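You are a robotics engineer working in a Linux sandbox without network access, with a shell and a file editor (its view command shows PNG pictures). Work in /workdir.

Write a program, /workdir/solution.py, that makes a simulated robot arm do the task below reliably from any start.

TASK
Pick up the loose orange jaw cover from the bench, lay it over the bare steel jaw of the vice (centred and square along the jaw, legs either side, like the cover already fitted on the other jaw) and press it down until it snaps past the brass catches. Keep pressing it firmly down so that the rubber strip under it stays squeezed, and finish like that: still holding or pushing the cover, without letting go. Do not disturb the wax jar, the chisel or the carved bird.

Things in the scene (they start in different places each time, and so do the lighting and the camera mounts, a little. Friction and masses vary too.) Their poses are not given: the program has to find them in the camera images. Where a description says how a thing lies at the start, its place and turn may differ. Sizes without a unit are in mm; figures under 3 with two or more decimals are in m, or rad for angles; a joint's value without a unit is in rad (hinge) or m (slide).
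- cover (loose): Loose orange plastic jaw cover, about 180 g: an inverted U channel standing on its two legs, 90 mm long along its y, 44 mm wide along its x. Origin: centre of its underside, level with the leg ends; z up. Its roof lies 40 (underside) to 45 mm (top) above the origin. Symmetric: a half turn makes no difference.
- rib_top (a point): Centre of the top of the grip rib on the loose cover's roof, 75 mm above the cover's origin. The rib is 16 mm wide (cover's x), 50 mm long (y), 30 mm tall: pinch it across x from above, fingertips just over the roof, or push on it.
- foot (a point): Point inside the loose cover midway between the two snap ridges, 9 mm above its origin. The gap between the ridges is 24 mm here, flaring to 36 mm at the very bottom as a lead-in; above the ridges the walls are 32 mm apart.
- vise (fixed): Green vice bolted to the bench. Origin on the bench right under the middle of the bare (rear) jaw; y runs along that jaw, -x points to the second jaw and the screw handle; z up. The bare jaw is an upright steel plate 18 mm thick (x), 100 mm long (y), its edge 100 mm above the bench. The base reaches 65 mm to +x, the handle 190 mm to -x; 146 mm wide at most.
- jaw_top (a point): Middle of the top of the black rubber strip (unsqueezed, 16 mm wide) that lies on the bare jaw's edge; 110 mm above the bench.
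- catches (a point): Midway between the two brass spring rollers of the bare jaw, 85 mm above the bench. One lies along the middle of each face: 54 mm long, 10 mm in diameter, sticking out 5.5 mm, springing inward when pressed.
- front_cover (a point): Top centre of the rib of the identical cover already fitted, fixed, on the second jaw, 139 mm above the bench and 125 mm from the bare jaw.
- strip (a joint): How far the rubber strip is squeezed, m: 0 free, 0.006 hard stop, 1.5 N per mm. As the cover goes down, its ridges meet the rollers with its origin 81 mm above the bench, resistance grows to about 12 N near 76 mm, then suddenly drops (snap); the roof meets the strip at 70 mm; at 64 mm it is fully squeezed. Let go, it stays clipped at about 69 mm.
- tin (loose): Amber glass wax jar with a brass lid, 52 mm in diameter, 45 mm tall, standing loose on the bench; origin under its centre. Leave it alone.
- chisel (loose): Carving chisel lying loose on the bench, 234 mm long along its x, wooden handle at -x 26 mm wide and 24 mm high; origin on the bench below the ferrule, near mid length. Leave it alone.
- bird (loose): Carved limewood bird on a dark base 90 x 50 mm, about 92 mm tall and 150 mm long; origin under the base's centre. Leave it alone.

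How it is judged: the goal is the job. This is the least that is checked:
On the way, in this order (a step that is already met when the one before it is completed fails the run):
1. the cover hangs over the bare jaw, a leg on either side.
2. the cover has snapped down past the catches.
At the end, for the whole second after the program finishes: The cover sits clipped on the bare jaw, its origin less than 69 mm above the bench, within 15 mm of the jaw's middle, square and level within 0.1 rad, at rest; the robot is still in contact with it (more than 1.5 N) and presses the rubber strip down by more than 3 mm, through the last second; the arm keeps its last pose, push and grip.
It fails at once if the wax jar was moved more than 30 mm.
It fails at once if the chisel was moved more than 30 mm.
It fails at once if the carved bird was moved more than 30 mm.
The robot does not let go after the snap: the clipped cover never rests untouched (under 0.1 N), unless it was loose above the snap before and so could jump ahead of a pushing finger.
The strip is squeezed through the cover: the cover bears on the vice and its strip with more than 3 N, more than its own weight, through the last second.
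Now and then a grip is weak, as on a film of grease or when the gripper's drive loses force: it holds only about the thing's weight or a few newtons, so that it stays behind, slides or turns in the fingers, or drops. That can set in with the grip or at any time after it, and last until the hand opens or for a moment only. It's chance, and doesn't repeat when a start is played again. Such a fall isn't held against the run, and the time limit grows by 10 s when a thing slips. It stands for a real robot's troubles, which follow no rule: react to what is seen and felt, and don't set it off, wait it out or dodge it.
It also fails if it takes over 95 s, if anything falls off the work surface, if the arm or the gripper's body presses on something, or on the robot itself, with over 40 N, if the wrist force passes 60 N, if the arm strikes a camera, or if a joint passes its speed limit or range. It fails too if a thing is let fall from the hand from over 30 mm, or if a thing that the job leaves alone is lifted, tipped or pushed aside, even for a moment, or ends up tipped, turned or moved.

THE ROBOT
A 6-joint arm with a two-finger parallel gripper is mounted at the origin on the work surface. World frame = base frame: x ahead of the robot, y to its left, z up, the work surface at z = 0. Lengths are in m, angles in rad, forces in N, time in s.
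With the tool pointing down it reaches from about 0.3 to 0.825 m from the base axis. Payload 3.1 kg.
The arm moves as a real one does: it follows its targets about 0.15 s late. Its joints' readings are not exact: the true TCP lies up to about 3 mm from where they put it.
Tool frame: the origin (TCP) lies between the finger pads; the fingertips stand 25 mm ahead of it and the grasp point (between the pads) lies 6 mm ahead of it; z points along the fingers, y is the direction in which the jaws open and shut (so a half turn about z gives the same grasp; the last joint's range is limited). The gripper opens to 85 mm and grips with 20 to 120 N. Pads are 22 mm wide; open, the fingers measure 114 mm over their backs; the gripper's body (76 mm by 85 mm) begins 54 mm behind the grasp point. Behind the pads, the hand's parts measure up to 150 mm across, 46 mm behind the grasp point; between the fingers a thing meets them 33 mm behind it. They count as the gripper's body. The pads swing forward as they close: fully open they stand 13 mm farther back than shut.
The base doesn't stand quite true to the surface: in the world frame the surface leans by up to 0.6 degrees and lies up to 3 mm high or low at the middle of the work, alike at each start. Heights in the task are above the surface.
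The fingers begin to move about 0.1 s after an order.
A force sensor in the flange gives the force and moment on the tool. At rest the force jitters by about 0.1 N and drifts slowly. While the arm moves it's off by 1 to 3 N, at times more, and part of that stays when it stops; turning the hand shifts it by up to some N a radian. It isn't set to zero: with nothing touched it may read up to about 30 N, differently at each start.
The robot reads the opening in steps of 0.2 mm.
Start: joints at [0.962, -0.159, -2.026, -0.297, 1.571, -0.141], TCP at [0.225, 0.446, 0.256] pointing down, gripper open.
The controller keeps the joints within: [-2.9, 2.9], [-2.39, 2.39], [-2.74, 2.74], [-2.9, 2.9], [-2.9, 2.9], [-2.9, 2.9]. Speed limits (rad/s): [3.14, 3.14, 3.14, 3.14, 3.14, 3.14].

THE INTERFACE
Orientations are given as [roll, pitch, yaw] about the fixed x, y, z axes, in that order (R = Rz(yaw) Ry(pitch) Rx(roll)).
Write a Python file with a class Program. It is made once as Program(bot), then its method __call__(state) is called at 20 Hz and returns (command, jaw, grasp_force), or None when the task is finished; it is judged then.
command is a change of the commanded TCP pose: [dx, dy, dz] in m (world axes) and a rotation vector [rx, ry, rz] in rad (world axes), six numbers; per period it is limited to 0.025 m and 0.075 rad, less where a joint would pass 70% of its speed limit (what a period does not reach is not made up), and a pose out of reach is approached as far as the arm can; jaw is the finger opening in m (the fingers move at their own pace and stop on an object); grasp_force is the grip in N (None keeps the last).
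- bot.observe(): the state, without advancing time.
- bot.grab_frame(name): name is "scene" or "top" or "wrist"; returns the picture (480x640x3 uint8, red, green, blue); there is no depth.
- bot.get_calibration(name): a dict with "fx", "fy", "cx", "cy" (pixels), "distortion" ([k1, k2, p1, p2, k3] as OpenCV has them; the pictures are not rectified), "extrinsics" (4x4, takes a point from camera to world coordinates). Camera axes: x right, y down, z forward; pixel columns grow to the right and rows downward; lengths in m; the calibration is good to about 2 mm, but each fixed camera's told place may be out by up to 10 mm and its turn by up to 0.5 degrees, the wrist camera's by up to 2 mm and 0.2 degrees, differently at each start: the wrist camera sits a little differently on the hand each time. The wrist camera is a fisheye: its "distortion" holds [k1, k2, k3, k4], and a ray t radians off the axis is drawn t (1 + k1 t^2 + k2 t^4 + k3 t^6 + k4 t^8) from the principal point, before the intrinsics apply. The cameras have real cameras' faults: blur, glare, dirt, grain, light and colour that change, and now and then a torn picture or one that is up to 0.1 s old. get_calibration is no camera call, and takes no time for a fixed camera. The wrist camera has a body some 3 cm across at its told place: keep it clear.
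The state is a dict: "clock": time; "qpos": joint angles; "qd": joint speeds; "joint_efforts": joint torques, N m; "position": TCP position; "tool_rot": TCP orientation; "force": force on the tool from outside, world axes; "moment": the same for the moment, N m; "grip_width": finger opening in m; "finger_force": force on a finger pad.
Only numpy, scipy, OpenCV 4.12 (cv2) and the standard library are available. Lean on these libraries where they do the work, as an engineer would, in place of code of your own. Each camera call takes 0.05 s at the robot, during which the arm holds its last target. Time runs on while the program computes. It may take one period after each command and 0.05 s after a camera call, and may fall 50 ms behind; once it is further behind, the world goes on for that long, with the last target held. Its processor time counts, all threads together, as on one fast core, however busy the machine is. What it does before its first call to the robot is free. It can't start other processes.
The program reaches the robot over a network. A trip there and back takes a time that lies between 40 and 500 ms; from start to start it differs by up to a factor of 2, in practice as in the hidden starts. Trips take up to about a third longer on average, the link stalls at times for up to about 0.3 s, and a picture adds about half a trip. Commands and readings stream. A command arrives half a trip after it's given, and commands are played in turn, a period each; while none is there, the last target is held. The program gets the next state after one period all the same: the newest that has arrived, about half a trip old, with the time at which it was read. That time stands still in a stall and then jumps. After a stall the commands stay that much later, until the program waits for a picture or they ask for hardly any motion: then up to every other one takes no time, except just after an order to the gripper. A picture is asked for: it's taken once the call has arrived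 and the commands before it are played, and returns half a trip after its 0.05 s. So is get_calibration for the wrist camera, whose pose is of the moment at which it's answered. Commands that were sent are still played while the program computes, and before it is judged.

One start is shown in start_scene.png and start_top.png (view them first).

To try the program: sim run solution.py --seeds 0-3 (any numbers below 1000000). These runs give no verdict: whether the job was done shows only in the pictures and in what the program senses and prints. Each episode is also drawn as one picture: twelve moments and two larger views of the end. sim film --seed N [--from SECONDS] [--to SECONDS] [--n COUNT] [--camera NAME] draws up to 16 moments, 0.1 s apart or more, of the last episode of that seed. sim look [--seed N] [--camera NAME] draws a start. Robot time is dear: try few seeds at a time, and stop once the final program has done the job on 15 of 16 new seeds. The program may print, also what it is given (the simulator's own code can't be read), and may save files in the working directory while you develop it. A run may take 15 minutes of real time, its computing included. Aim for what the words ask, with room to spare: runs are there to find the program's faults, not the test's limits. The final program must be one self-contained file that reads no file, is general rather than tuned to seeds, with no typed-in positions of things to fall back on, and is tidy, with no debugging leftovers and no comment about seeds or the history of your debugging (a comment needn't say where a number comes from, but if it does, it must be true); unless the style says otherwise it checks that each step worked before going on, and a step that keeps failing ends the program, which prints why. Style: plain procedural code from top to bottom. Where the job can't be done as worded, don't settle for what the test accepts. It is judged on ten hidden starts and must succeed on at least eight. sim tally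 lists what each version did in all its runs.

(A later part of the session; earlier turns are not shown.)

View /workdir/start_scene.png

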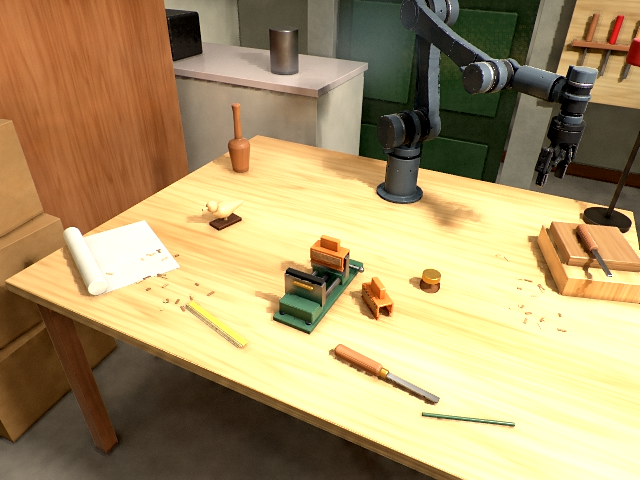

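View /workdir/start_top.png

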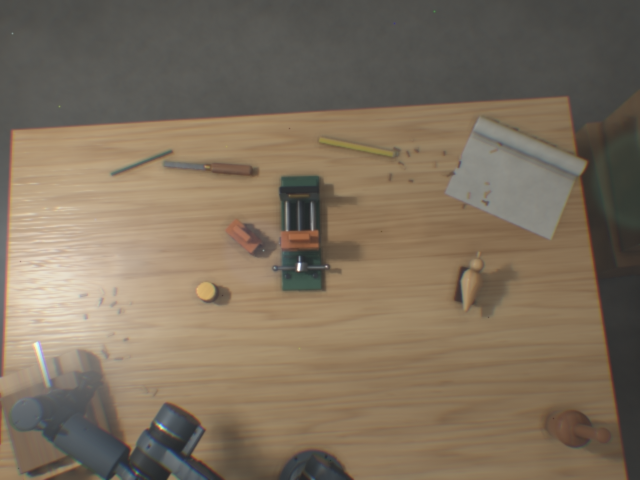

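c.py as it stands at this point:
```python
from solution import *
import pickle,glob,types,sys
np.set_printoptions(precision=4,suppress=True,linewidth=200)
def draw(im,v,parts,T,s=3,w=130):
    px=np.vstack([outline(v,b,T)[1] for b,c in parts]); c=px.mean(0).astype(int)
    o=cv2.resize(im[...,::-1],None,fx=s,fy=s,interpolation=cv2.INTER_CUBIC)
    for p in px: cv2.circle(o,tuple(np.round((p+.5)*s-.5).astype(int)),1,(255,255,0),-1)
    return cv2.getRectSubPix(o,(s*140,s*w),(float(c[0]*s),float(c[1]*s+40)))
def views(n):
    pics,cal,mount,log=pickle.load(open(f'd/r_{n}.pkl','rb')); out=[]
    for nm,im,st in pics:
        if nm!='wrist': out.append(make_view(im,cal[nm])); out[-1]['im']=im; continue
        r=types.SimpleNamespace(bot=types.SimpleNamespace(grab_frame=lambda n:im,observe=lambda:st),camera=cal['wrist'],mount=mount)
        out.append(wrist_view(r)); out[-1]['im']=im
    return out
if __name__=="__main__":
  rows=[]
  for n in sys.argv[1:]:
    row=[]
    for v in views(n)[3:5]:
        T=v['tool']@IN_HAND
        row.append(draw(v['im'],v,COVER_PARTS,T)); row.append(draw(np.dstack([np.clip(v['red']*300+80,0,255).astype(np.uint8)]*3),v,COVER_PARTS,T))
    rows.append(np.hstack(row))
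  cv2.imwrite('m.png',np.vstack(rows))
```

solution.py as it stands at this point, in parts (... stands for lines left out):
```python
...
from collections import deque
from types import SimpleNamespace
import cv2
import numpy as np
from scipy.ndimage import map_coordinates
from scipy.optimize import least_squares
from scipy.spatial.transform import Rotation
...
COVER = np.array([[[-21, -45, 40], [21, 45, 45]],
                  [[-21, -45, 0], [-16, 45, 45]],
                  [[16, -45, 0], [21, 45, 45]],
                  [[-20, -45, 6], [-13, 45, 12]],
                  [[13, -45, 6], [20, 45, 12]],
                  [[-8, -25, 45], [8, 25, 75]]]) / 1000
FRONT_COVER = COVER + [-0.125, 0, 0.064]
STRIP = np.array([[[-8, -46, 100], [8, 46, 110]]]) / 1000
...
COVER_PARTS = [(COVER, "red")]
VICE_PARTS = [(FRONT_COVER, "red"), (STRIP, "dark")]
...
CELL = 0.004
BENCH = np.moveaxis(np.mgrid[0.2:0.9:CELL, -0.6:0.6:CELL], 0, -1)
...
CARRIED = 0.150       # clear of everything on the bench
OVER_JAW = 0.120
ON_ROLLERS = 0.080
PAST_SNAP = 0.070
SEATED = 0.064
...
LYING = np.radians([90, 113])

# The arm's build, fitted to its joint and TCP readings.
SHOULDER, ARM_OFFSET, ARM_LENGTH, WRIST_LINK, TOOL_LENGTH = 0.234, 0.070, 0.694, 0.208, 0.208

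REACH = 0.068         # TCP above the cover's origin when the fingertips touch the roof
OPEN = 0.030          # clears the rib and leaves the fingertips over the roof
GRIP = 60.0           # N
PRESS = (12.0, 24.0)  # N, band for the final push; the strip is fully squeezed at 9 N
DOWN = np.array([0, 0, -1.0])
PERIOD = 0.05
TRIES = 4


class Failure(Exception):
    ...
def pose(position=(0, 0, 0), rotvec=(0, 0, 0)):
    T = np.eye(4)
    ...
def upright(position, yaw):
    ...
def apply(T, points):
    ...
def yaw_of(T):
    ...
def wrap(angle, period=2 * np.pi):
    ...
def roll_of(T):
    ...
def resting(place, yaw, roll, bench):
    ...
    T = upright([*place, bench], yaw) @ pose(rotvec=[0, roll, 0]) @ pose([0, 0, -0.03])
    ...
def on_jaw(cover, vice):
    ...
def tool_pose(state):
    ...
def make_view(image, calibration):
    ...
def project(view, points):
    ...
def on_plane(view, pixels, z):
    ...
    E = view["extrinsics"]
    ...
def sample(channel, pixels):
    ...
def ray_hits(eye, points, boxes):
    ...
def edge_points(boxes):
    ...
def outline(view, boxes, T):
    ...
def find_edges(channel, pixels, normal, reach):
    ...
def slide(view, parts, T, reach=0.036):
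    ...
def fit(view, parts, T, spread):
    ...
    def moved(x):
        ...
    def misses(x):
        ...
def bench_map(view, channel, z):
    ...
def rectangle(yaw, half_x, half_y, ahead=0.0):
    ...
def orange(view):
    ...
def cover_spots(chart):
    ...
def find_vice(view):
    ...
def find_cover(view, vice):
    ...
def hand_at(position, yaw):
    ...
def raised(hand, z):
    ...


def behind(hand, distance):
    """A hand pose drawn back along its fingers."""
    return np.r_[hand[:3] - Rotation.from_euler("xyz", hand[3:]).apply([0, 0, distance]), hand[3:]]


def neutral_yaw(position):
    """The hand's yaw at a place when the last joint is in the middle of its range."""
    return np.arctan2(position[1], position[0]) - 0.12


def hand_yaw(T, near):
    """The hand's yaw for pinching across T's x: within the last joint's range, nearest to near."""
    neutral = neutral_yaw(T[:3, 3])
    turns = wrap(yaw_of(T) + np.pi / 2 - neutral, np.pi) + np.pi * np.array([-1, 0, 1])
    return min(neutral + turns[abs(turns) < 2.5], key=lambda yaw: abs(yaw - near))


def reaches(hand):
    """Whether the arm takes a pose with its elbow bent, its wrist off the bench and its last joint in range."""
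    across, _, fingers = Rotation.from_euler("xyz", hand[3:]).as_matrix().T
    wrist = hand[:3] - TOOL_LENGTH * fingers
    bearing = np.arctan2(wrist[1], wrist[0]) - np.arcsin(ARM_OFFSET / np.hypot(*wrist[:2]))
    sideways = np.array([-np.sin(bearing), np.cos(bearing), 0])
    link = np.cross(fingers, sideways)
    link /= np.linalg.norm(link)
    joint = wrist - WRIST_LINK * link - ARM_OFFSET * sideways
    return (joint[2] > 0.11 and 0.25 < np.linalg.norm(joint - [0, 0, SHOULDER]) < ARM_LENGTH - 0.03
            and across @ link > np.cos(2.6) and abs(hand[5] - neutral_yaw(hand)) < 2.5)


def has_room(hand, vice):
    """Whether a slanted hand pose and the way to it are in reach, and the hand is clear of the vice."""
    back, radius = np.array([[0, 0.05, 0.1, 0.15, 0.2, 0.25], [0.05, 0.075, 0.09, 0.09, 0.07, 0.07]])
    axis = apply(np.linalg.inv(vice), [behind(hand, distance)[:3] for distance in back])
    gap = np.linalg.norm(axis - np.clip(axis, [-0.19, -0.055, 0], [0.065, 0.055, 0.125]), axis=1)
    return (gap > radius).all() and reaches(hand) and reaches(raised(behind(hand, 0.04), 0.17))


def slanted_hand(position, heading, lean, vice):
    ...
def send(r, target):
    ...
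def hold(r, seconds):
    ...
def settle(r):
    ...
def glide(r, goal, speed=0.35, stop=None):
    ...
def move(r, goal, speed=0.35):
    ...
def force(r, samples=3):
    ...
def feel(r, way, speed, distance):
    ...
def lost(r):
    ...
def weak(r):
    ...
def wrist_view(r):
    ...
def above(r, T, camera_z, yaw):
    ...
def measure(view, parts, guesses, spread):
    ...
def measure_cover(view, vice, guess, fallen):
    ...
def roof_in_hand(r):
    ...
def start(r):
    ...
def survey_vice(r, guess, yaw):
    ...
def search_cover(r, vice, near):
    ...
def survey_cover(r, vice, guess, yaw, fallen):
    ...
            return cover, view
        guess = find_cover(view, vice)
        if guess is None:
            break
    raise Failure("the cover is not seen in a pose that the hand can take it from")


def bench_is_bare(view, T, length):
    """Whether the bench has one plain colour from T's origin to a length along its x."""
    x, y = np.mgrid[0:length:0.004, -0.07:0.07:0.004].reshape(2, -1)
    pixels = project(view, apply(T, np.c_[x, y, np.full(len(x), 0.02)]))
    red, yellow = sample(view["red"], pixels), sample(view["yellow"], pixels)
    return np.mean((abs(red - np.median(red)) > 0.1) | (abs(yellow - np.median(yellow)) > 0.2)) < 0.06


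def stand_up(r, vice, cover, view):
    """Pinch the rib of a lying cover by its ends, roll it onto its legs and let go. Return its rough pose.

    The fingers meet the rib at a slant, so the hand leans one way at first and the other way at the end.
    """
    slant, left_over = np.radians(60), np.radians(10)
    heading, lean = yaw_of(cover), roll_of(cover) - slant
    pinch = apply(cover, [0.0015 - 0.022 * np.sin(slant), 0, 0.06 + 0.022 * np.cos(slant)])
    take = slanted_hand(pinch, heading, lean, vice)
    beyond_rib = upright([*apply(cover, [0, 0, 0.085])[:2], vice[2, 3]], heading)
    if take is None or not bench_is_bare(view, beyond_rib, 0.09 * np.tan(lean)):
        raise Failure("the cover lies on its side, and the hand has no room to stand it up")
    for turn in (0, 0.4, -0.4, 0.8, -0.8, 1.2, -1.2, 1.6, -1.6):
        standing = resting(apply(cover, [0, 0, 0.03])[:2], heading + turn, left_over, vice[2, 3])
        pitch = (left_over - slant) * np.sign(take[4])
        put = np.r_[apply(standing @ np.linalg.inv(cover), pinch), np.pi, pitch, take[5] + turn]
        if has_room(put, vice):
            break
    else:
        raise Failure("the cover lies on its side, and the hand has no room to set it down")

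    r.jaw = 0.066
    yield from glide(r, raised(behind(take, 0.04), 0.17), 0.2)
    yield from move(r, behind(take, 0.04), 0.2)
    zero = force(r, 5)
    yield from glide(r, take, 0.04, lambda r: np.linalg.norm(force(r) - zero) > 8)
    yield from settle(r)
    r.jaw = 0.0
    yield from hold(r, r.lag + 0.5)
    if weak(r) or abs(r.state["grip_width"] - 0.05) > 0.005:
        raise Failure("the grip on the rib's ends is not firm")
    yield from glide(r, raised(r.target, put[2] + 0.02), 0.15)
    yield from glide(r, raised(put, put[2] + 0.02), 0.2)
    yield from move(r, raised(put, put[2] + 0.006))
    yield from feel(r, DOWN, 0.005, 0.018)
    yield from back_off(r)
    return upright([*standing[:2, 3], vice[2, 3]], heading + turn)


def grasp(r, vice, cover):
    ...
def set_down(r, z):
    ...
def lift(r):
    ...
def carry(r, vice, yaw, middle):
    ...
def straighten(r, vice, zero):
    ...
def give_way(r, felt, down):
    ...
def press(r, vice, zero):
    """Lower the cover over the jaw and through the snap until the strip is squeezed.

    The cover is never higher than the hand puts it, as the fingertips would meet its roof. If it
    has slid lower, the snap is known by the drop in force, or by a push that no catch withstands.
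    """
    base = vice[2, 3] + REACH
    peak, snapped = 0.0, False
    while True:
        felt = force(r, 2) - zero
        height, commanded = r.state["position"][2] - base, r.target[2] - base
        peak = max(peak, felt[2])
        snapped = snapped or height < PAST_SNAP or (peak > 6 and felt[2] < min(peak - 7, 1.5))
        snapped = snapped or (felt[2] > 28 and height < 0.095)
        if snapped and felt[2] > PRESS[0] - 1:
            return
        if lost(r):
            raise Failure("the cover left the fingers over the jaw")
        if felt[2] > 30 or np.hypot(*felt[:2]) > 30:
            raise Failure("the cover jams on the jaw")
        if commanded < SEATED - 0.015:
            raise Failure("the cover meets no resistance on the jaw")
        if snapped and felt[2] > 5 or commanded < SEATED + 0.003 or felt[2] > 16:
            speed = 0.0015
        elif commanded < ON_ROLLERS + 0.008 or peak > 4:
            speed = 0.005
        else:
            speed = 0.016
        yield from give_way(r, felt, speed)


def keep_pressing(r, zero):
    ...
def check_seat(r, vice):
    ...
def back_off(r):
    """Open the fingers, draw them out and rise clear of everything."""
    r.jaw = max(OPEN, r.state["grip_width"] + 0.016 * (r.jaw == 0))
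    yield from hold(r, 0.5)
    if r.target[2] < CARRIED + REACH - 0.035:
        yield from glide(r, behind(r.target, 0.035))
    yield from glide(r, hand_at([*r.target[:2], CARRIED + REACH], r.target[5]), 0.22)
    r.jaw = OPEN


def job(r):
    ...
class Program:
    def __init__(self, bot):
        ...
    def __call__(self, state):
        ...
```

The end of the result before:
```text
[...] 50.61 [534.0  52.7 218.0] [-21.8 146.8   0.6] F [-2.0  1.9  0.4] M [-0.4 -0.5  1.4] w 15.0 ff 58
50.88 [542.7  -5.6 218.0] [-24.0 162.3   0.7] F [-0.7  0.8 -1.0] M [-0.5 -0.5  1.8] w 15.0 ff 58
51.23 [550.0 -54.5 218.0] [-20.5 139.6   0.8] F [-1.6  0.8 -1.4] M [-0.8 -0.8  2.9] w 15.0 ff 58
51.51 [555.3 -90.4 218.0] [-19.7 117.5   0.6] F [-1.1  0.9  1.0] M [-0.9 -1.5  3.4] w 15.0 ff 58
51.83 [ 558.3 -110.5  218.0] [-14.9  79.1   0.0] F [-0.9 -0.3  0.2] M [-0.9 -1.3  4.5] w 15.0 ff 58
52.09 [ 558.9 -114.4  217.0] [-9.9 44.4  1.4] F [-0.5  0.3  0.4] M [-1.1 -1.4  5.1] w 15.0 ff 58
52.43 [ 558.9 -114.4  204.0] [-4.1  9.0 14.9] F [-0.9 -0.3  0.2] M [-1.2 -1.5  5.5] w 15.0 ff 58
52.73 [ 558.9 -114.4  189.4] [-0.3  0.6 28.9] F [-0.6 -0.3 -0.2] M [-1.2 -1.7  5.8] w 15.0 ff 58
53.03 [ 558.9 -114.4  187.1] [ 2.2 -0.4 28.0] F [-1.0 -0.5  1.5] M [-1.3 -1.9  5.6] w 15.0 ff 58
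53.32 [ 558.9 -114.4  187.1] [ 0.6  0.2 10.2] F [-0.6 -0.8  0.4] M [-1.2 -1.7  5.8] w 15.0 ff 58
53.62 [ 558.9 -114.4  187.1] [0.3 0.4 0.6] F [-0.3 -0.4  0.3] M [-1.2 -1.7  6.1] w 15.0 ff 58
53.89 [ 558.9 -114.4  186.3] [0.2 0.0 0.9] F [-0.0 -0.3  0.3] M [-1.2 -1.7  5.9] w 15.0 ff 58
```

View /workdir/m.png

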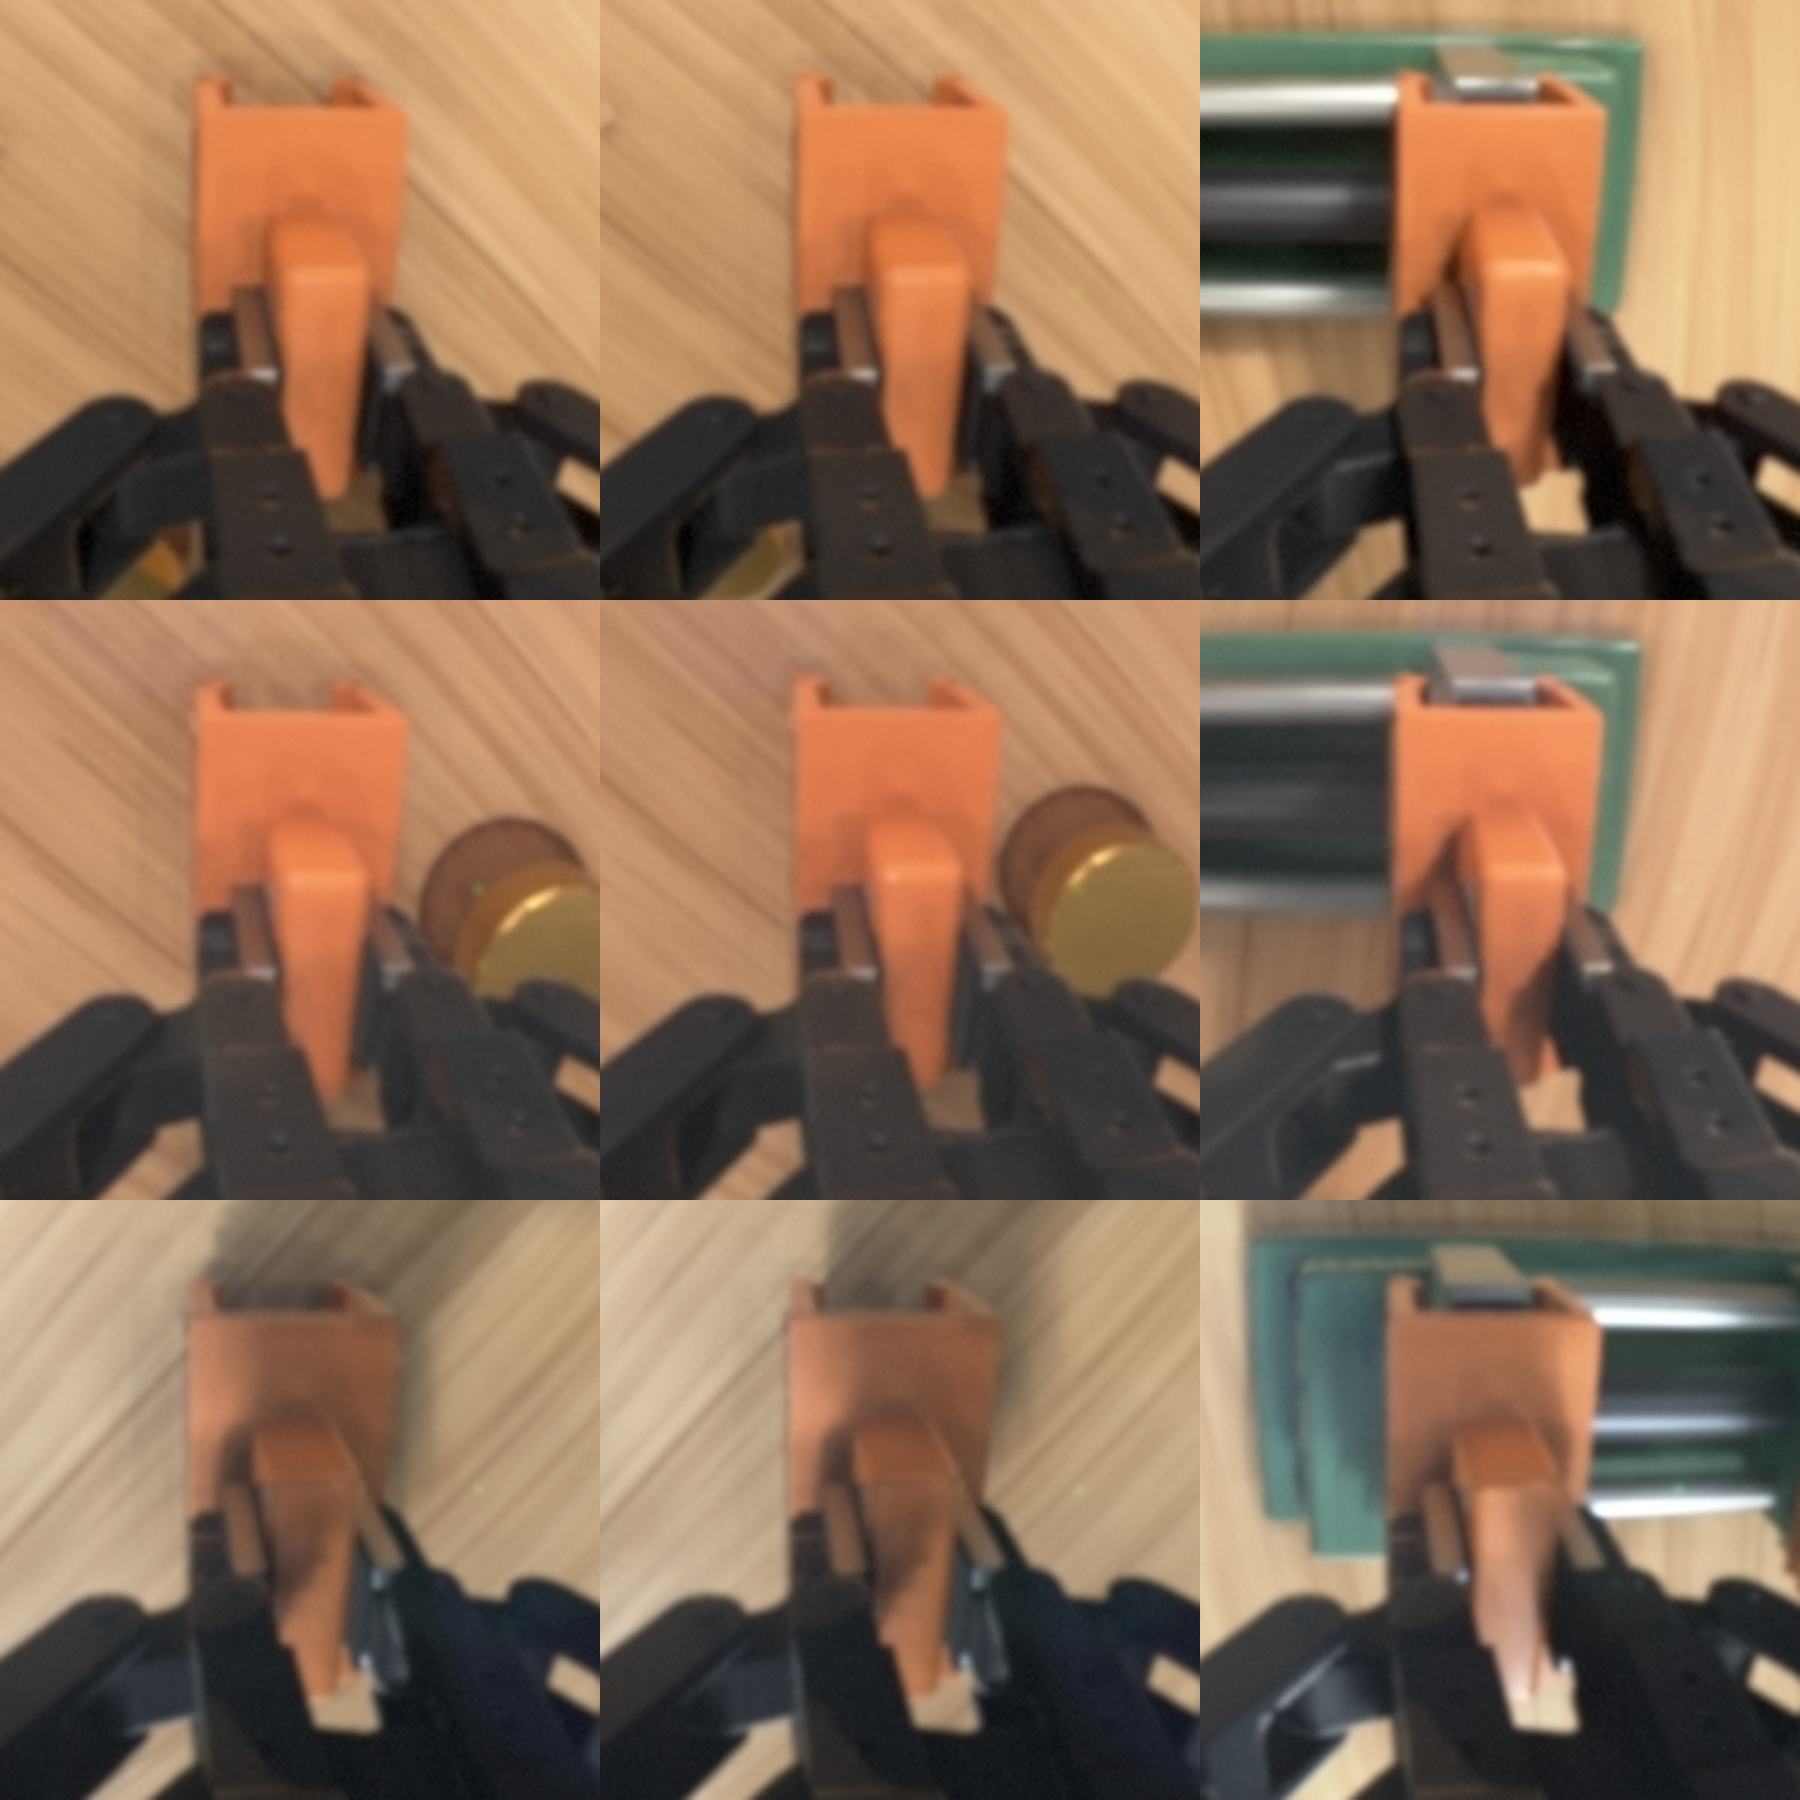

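```bash
cd /workdir; sed -i 's/PRESS = (12.0, 24.0)/PRESS = (14.0, 26.0)/; s/felt\[2\] > PRESS\[0\] - 1:/felt[2] > PRESS[0] - 3:/' solution.py; sed -i 's/r.jaw=.04;/r.jaw=.075;/; s/t\[2\]=0.075/t[2]=0.08/; s/1\.05/1.15/g' drop.py; cat solution.py wrap.py drop.py > dev.py; sim run dev.py --seeds 12,13 | grep -v "^     fit.*q 0.[0-6]"
```

```text
seed 12: ran (72.65 s, 0.98 s of it while the program computed)
  peaks (forces smoothed over 0.04 s; joint_speed as a share of its limit): {'wrist_N': 21.35, 'joint_speed': 0.47}
  printed:
     fit 2 [ 0.6676 -0.1057 -0.0007] d [ 0.0009  0.0028 -0.0007] [-0.0003  0.0003  0.0147] q 0.97
     fit 1 [ 0.5574  0.3594 -0.0007] d [0.0006 0.0014 0.    ] [ 0.0001 -0.     -0.0185] q 0.96
    30.4 s, try 1: toppled
     fit 1 [ 0.5308  0.3995 -0.0007] d [ 0.0004  0.0013 -0.    ] [0.0001 0.     0.0648] q 0.99
     fit 1 [ 0.6688 -0.105   0.0635] d [0.001  0.001  0.0002] [-0.0014  0.0008 -0.0134] q 0.87
    Cover clipped 66.0 mm above the bench, 1.0 mm and 0.014 rad off the jaw's middle, pressed with 22.1 N (7.3 N sideways).
    log 65077
seed 13: ran (68.84 s, 1.37 s of it while the program computed)
  peaks (forces smoothed over 0.04 s; joint_speed as a share of its limit): {'wrist_N': 21.55, 'joint_speed': 0.37}
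  printed:
     fit 2 [ 0.5596 -0.1145 -0.001 ] d [ 0.0011  0.0001 -0.001 ] [-0.0002 -0.      0.0078] q 0.93
     fit 1 [ 0.5159  0.3227 -0.001 ] d [-0.0004 -0.0011  0.    ] [-0.      0.     -0.0652] q 0.99
    28.0 s, try 1: toppled
     fit 1 [ 0.4843  0.3605 -0.001 ] d [0.0009 0.0001 0.    ] [-0.      0.      0.0087] q 0.99
     fit 1 [ 0.5603 -0.1133  0.0632] d [0.0005 0.0012 0.0002] [-0.0018  0.0008 -0.0253] q 0.96
    Cover clipped 66.2 mm above the bench, 1.2 mm and 0.025 rad off the jaw's middle, pressed with 23.4 N (6.1 N sideways).
    log 40531
seed 12 drawn, picture: /workdir/pics/film_32_12.png
seed 13 drawn, picture: /workdir/pics/film_32_13.png
2 run
```

```bash
cd /workdir; sim film --seed 13 --from 24.2 --to 27.2 --n 16 --camera scene
```

```text
picture: /workdir/pics/part_1_13.png
```

View /workdir/pics/part_1_13.png

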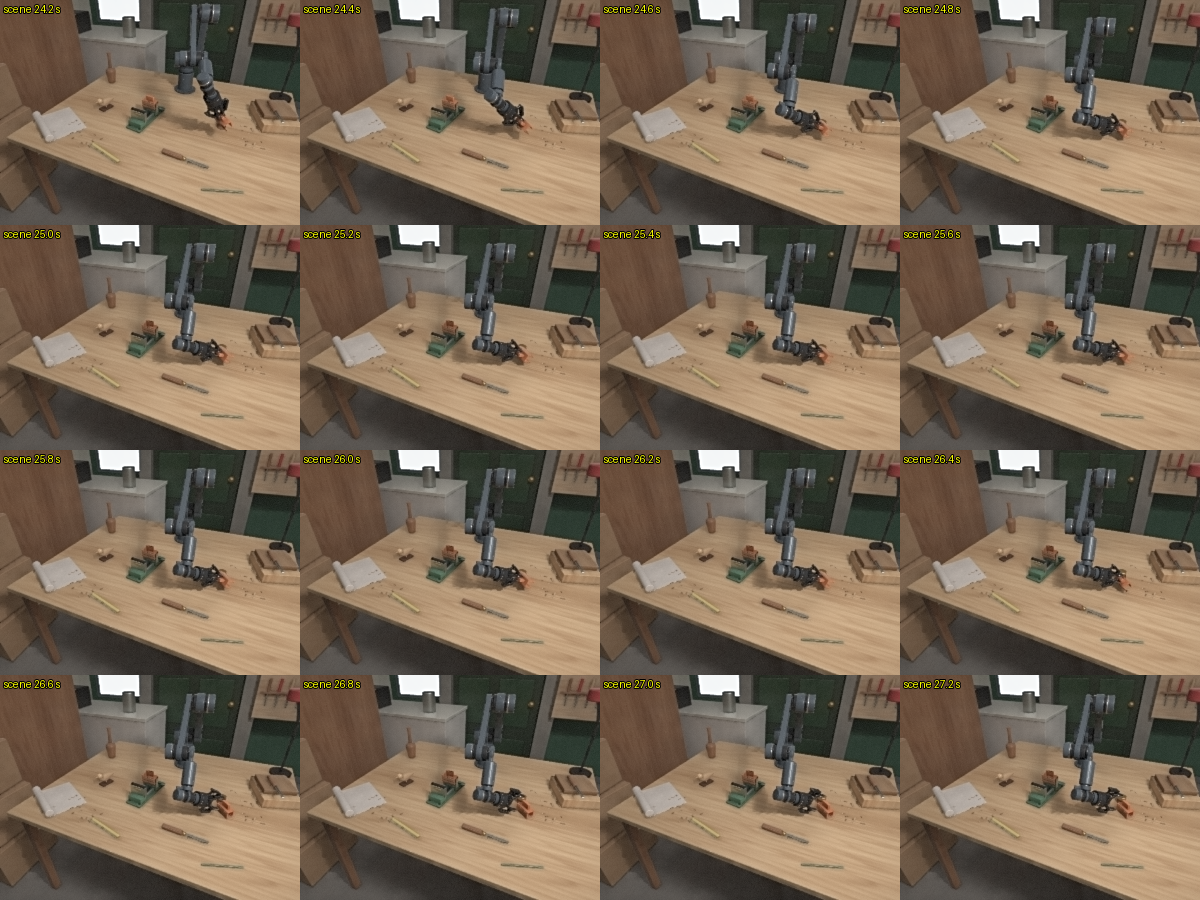

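```bash
cd /workdir; cat > drop.py <<'E'
_grasp=grasp
def grasp(r,vice,cover):
    if hasattr(r,'done'): return (yield from _grasp(r,vice,cover))
    r.done=1; r.jaw=0.; y=hand_yaw(cover,r.target[5]); s=np.sign(cover[1,0])*PH.get(int(abs(r.f0)*1e4)%100000,1)
    a=hand_at(apply(cover,[-.04*s,0,.088]),y); b=hand_at(apply(cover,[.035*s,0,.088]),y)
    yield from glide(r,raised(a,.17)); yield from move(r,a); yield from glide(r,b,.15); yield from hold(r,.5)
    raise Failure('toppled')
_job=job
def job(r):
    r.f0=r.state['force'][0]; yield from _job(r)
_su=stand_up
def stand_up(r,vice,cover,view):
    print('stand',r.state['clock'],roll_of(cover),yaw_of(cover)); o=yield from _su(r,vice,cover,view); print('stood',r.state['clock']); return o
PH={}
E
cat solution.py wrap.py drop.py > dev.py; sim run dev.py --seeds 1,3 | grep -v "^     fit.*q 0.[0-6]"
```

```text
seed 1: ran (35.4 s, 3.49 s of it while the program computed)
  peaks (forces smoothed over 0.04 s; joint_speed as a share of its limit): {'wrist_N': 2.42, 'joint_speed': 0.44}
  printed:
     fit 2 [ 0.5395  0.0784 -0.0006] d [ 0.001  -0.0023 -0.0006] [ 0.0003  0.0003 -0.015 ] q 0.98
     fit 1 [ 0.6694  0.2153 -0.0006] d [-0.0007 -0.0004 -0.    ] [ 0.     -0.      0.0678] q 0.99
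    12.2 s, try 1: toppled
     fit 1 [0.6657 0.2679 0.0363] d [ 0.0006 -0.0017 -0.0014] [-0.0555  0.0004 -0.0235] q 0.84
    stand 18.5333 1.9726001472191774 1.6310272408946147
    18.5 s, try 2: the cover lies on its side, and the hand has no room to stand it up
     fit 1 [0.6657 0.2677 0.0363] d [ 0.0007 -0.0017 -0.0015] [-0.0567  0.0004 -0.024 ] q 0.85
    stand 25.5667 1.9725891365708772 1.6324016411678282
    25.6 s, try 3: the cover lies on its side, and the hand has no room to stand it up
     fit 1 [0.6656 0.2677 0.0363] d [ 0.0007 -0.0016 -0.0015] [-0.0554  0.0004 -0.0234] q 0.84
    stand 32.6667 1.972587956454645 1.6309353647380975
    32.7 s, try 4: the cover lies on its side, and the hand has no room to stand it up
    Stopped: the cover is not on the jaw after 4 tries
    log 21767
seed 3: ran (37.86 s, 2.89 s of it while the program computed)
  peaks (forces smoothed over 0.04 s; joint_speed as a share of its limit): {'wrist_N': 3.22, 'joint_speed': 0.32}
  printed:
     fit 2 [ 0.6447 -0.0833  0.0007] d [-0.0003  0.0006  0.0007] [0.0003 0.0005 0.0213] q 0.97
     fit 1 [0.6433 0.2048 0.0006] d [-0.0004  0.0006 -0.    ] [-0.0001  0.0001  0.0473] q 1.00
    13.8 s, try 1: toppled
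     fit 1 [0.6561 0.2648 0.0375] d [ 0.0015 -0.0055 -0.0036] [-0.1689  0.0004 -0.072 ] q 0.84
     fit 1 [0.6561 0.2648 0.0375] d [ 0.0014  0.0039 -0.0033] [0.1918 0.0004 0.0812] q 0.84
    stand 20.4 1.972609351299839 1.3616985710787972
    20.4 s, try 2: the cover lies on its side, and the hand has no room to stand it up
     fit 1 [0.6555 0.265  0.0376] d [ 0.0004 -0.001  -0.001 ] [-0.0485  0.0001 -0.0207] q 0.77
    stand 27.4417 1.9723263201681442 1.3616902272646025
    27.4 s, try 3: the cover lies on its side, and the hand has no room to stand it up
     fit 1 [0.6555 0.265  0.0376] d [ 0.0005 -0.001  -0.001 ] [-0.0477  0.0001 -0.0204] q 0.75
    stand 35.3667 1.972317085236488 1.360826630942103
    35.4 s, try 4: the cover lies on its side, and the hand has no room to stand it up
    Stopped: the cover is not on the jaw after 4 tries
    log 72058
seed 1 drawn, picture: /workdir/pics/film_34_1.png
seed 3 drawn, picture: /workdir/pics/film_34_3.png
2 run
```

```bash
cd /workdir; cat > h.py <<'E'
from c import *
o=[]
for n in ('21767','72058'):
    V=views(n); vice=measure(V[1],VICE_PARTS,[find_vice(V[0])],[.02,.02,.003,.004,.004,.3]); v=V[4]
    cover=measure_cover(v,vice,find_cover(v,vice),True); slant=np.radians(60)
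    heading, lean = yaw_of(cover), roll_of(cover) - slant
    pinch = apply(cover, [0.0015 - 0.022 * np.sin(slant), 0, 0.06 + 0.022 * np.cos(slant)])
    print(pinch,slanted_hand(pinch,heading,lean,vice))
    T=upright([*apply(cover, [0, 0, 0.085])[:2], vice[2, 3]], heading)
    x, y = np.mgrid[0:.12:0.004, -0.07:0.07:0.004].reshape(2, -1)
    px = project(v, apply(T, np.c_[x, y, np.full(len(x), 0.02)]))
    red, yellow = sample(v["red"], px), sample(v["yellow"], px)
    print(bench_is_bare(v,T,.12),np.percentile(red,[1,5,50,95,99]),np.percentile(yellow,[1,5,50,95,99]))
    im=v['im'][...,::-1].copy()
    for p in px: im[int(p[1]),int(p[0])]=255
    o.append(im)
    for l in (.92,.8,.7):
      for h in (heading,):
        hand=np.r_[pinch,np.pi,-l,neutral_yaw(pinch)+wrap(h+np.pi-neutral_yaw(pinch))]; print(l,reaches(hand),reaches(raised(behind(hand,.04),.17)))
cv2.imwrite('m.png',np.hstack(o))
E
python3 h.py
```

View /workdir/m.png

```text
[0.6613 0.34   0.0247] None
True [-0.0177 -0.0085  0.0132  0.0468  0.0544] [0.2789 0.2818 0.2907 0.3009 0.305 ]
0.92 True False
0.8 True False
0.7 True True
[0.671  0.3354 0.0259] None
True [-0.0216 -0.0134  0.0086  0.0407  0.0591] [0.2478 0.262  0.2968 0.3194 0.3408]
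0.92 False False
0.8 False False
0.7 True False
```

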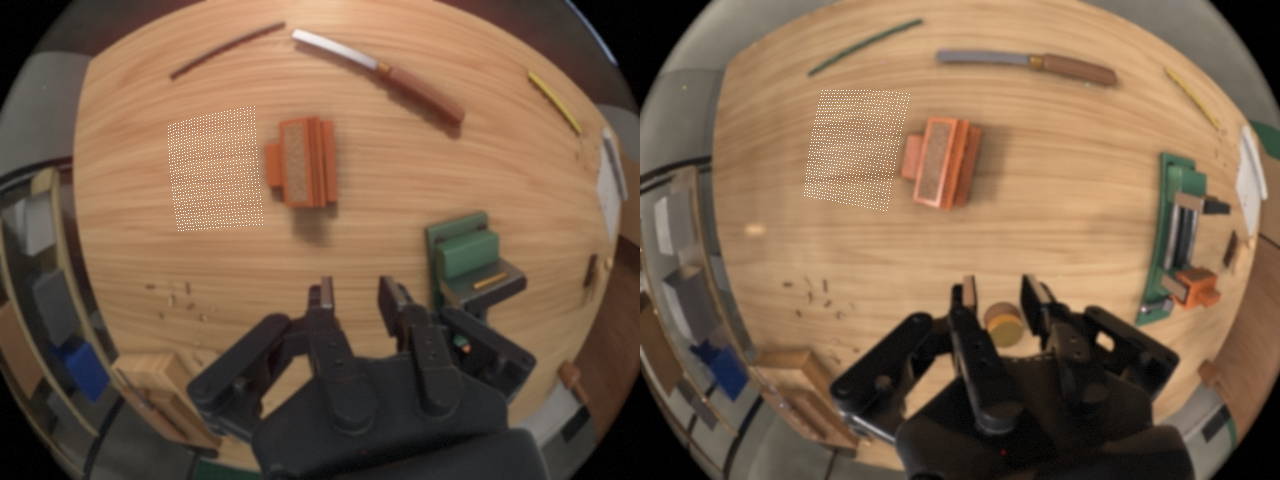

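```bash
cd /workdir; sed -i 's/raised(behind(hand, 0.04), 0.17)/raised(behind(hand, 0.04), 0.12)/; s/raised(behind(take, 0.04), 0.17)/raised(behind(take, 0.04), 0.12)/' solution.py; sed -i 's/PH={}/PH={33473:-1}/' drop.py; cat solution.py wrap.py drop.py > dev.py; sim run dev.py --seeds 8,11 | grep -v "^     fit.*q 0.[0-6]"
```

```text
seed 8: ran (34.77 s, 2.13 s of it while the program computed)
  peaks (forces smoothed over 0.04 s; joint_speed as a share of its limit): {'wrist_N': 3.58, 'joint_speed': 0.37}
  printed:
     fit 2 [ 0.6348 -0.0409  0.0002] d [-0.0003 -0.0003  0.0002] [-0.0002  0.0008 -0.0118] q 0.93
     fit 1 [0.3787 0.2143 0.0002] d [0.0011 0.0008 0.    ] [-0.0001  0.      0.0097] q 0.99
    13.5 s, try 1: toppled
     fit 1 [0.3399 0.2529 0.0371] d [ 0.0006  0.0018 -0.0013] [0.104  0.0006 0.0441] q 1.00
     fit 1 [0.3399 0.2529 0.0371] d [ 0.0026 -0.009  -0.0061] [-0.2568  0.0006 -0.1091] q 1.00
    stand 19.4833 1.972803900280419 2.374151593464793
    19.5 s, try 2: the cover lies on its side, and the hand has no room to stand it up
     fit 1 [0.3399 0.2525 0.0371] d [ 0.0014 -0.0051 -0.0031] [-0.1347  0.0006 -0.0571] q 0.95
     fit 1 [0.3399 0.2525 0.0371] d [ 0.0022  0.0057 -0.0051] [0.2262 0.0006 0.0962] q 0.94
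    stand 26.2583 1.972814108173087 2.3716510923312146
    26.3 s, try 3: the cover lies on its side, and the hand has no room to stand it up
     fit 1 [0.3399 0.2525 0.0371] d [ 0.0013 -0.0051 -0.0031] [-0.134   0.0006 -0.0569] q 0.95
     fit 1 [0.3399 0.2525 0.0371] d [ 0.0022  0.0056 -0.0051] [0.2269 0.0006 0.0965] q 0.94
    stand 32.5167 1.972780831296914 2.37086829578499
    32.5 s, try 4: the cover lies on its side, and the hand has no room to stand it up
    Stopped: the cover is not on the jaw after 4 tries
    log 03786
seed 11: ran (40.08 s, 2.33 s of it while the program computed)
  peaks (forces smoothed over 0.04 s; joint_speed as a share of its limit): {'wrist_N': 4.76, 'joint_speed': 0.28}
  printed:
     fit 2 [ 0.5917 -0.0994 -0.0008] d [ 0.0008  0.0033 -0.0008] [-0.0004 -0.001   0.0269] q 0.90
     fit 1 [ 0.4261  0.292  -0.0009] d [ 0.0008  0.0003 -0.    ] [ 0.     -0.0001  0.021 ] q 0.99
    14.9 s, try 1: toppled
     fit 1 [0.379  0.3107 0.0361] d [-0.0002 -0.0001  0.0005] [-0.0185  0.0003 -0.0078] q 0.90
    stand 22.4833 1.9725098479385461 2.7689847192815753
    22.5 s, try 2: the cover lies on its side, and the hand has no room to stand it up
     fit 1 [0.379  0.3107 0.0361] d [-0.0002 -0.      0.0006] [-0.0177  0.0003 -0.0074] q 0.90
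    stand 30.3 1.9724953201957136 2.7681113889202273
    30.3 s, try 3: the cover lies on its side, and the hand has no room to stand it up
     fit 1 [0.379  0.3107 0.0361] d [-0.0002 -0.0001  0.0006] [-0.0176  0.0003 -0.0074] q 0.88
    stand 37.425 1.9725053437124809 2.7679563667135927
    37.4 s, try 4: the cover lies on its side, and the hand has no room to stand it up
    Stopped: the cover is not on the jaw after 4 tries
    log 18876
seed 8 drawn, picture: /workdir/pics/film_36_8.png
seed 11 drawn, picture: /workdir/pics/film_36_11.png
2 run
```

```bash
cd /workdir; python3 - <<'E'
s=open('solution.py').read()
def rep(a,b):
    global s
    assert a in s,a
    s=s.replace(a,b)
def cut(a,b,new):
    global s
    i=s.index(a); j=s.index(b,i); s=s[:i]+new+s[j:]
cut("def reaches","def send",'''def arm_bearing(hand):
    """The direction in which the arm points when the hand has a pose."""
    wrist = behind(hand, TOOL_LENGTH)
    return np.arctan2(wrist[1], wrist[0]) - np.arcsin(ARM_OFFSET / np.hypot(*wrist[:2]))


def has_room(hand, vice):
    """Whether the arm takes a slanted hand pose within its limits, clear of the bench and the vice."""
    across, _, fingers = Rotation.from_euler("xyz", hand[3:]).as_matrix().T
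    sideways = Rotation.from_euler("z", arm_bearing(hand)).apply([0, 1, 0])
    link = np.cross(fingers, sideways)
    link /= np.linalg.norm(link)
    joint = behind(hand, TOOL_LENGTH)[:3] - WRIST_LINK * link - ARM_OFFSET * sideways
    back, radius = np.array([[0, 0.05, 0.1, 0.15, 0.2, 0.25], [0.05, 0.075, 0.09, 0.09, 0.07, 0.07]])
    axis = apply(np.linalg.inv(vice), [behind(hand, distance)[:3] for distance in back])
    gap = np.linalg.norm(axis - np.clip(axis, [-0.19, -0.055, 0], [0.065, 0.055, 0.125]), axis=1)
    return ((gap > radius).all() and joint[2] > 0.1 and across @ link > np.cos(2.75)
            and 0.19 < np.linalg.norm(joint - [0, 0, SHOULDER]) < ARM_LENGTH - 0.04)


''')
cut("def neutral_yaw","def hand_yaw","")
rep("    neutral = neutral_yaw(T[:3, 3])\n","    neutral = arm_bearing(hand_at(T[:3, 3], 0))\n")
cut("def bench_is_bare","def grasp",'''def bench_is_bare(view, place, heading, near, far):
    """Whether a hand's breadth of bench, from near to far off a place along a heading, has one plain colour."""
    x, y = np.mgrid[near:far:0.004, -0.06:0.06:0.004].reshape(2, -1)
    pixels = project(view, apply(upright([*place, 0.02], heading), np.c_[x, y, 0 * x]))
    red, yellow = sample(view["red"], pixels), sample(view["yellow"], pixels)
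    return np.mean((abs(red - np.median(red)) > 0.1) | (abs(yellow - np.median(yellow)) > 0.2)) < 0.06


def plan_stand_up(vice, cover, view):
    """Hand poses for taking a lying cover by its rib's ends and for putting it down nearly upright.

    For the second the hand lies almost flat, which the wrist allows only square to the arm.
    """
    def holding(T):
        yaw = yaw_of(T)
        hand = np.r_[apply(T, [-0.017, 0, 0.061]), np.pi, roll_of(T) - np.pi / 2, yaw]
        hand[5] = arm_bearing(hand) + wrap(yaw - arm_bearing(hand))
        return hand

    place, take = apply(cover, [0, 0, 0.03])[:2], holding(cover)
    if has_room(take, vice) and bench_is_bare(view, place, take[5], 0.06, 0.1):
        for side in (np.pi / 2, -np.pi / 2):
            put = take
            for _ in range(5):
                put = holding(resting(place, arm_bearing(put) + side, 0.3, vice[2, 3]))
            if has_room(put, vice) and bench_is_bare(view, place, put[5] + np.pi, 0.06, 0.16):
                return take, put
    raise Failure("the cover lies on its side, and the hand has no room to stand it up")


def stand_up(r, vice, cover, view):
    """Roll a lying cover onto its legs and let go of it. Return its rough pose."""
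    take, put = plan_stand_up(vice, cover, view)
    r.jaw = 0.066
    yield from glide(r, raised(behind(take, 0.05), r.target[2]))
    yield from move(r, behind(take, 0.05), 0.2)
    zero = force(r, 5)
    yield from glide(r, take, 0.05, lambda r: np.linalg.norm(force(r) - zero) > 8)
    yield from settle(r)
    r.jaw = 0.0
    yield from hold(r, r.lag + 0.5)
    if weak(r) or abs(r.state["grip_width"] - 0.05) > 0.005:
        raise Failure("the grip on the rib's ends is not firm")
    clear = put[2] + 0.02
    yield from glide(r, raised(take, clear), 0.15)
    yield from glide(r, hand_at([*take[:2], clear], put[5]))
    yield from glide(r, raised(put, clear), 0.18)
    yield from move(r, raised(put, put[2] + 0.005))
    yield from feel(r, DOWN, 0.005, 0.014)
    yield from back_off(r)
    return upright([*apply(cover, [0, 0, 0.03])[:2], vice[2, 3]], put[5])


''')
rep('''    yield from glide(r, hand_at([*r.target[:2], CARRIED + REACH], r.target[5]), 0.22)''','''    yield from glide(r, hand_at([*r.target[:2], CARRIED + REACH], r.target[5]), 0.2)''')
open('solution.py','w').write(s)
E
cat > h.py <<'E'
from c import *
import solution
for n in ('21767','72058','03786','18876'):
    V=views(n); vice=measure(V[1],VICE_PARTS,[find_vice(V[0])],[.02,.02,.003,.004,.004,.3]); v=V[4]
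    cover=measure_cover(v,vice,find_cover(v,vice),True)
    try: print(n,*plan_stand_up(vice,cover,v))
    except Failure as e: print(n,e)
solution.bench_is_bare=lambda *a:True
vice=upright([.62,-.1,0],0)
for p in ((.6,.3),(.55,.15),(.6,.06),(.42,.25),(.68,.2)):
  for roll in LYING:
    o=''
    for h in np.radians(np.arange(0,360,10)):
        try: plan_stand_up(vice,resting(p,h,roll,0),None); o+='#'
        except Failure: o+='.'
    print(p,o)
E
python3 h.py
```

```text
21767 [0.6619 0.3306 0.0281 3.1416 0.4018 1.631 ] [ 0.66    0.3013  0.0689  3.1416 -1.2708 -0.9642]
72058 [0.6691 0.3262 0.0293 3.1416 0.4018 1.3617] [ 0.662   0.2847  0.0702  3.1416 -1.2708  1.5948]
03786 [0.2947 0.2965 0.0289 3.1416 0.402  2.3742] [ 0.314   0.2757  0.0697  3.1416 -1.2708 -0.5372]
18876 [0.3205 0.3336 0.0279 3.1416 0.4017 2.7689] [ 0.3542  0.3138  0.0687  3.1416 -1.2708  1.6918]
(0.6, 0.3) ##################.....#############
(0.6, 0.3) ###################....#############
(0.55, 0.15) #################....###############
(0.55, 0.15) #################....###############
(0.6, 0.06) ################.....#...........###
(0.6, 0.06) ################...................#
(0.42, 0.25) ###################....#############
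(0.42, 0.25) ###################....#############
(0.68, 0.2) #################.....##############
(0.68, 0.2) ##################....##############
```

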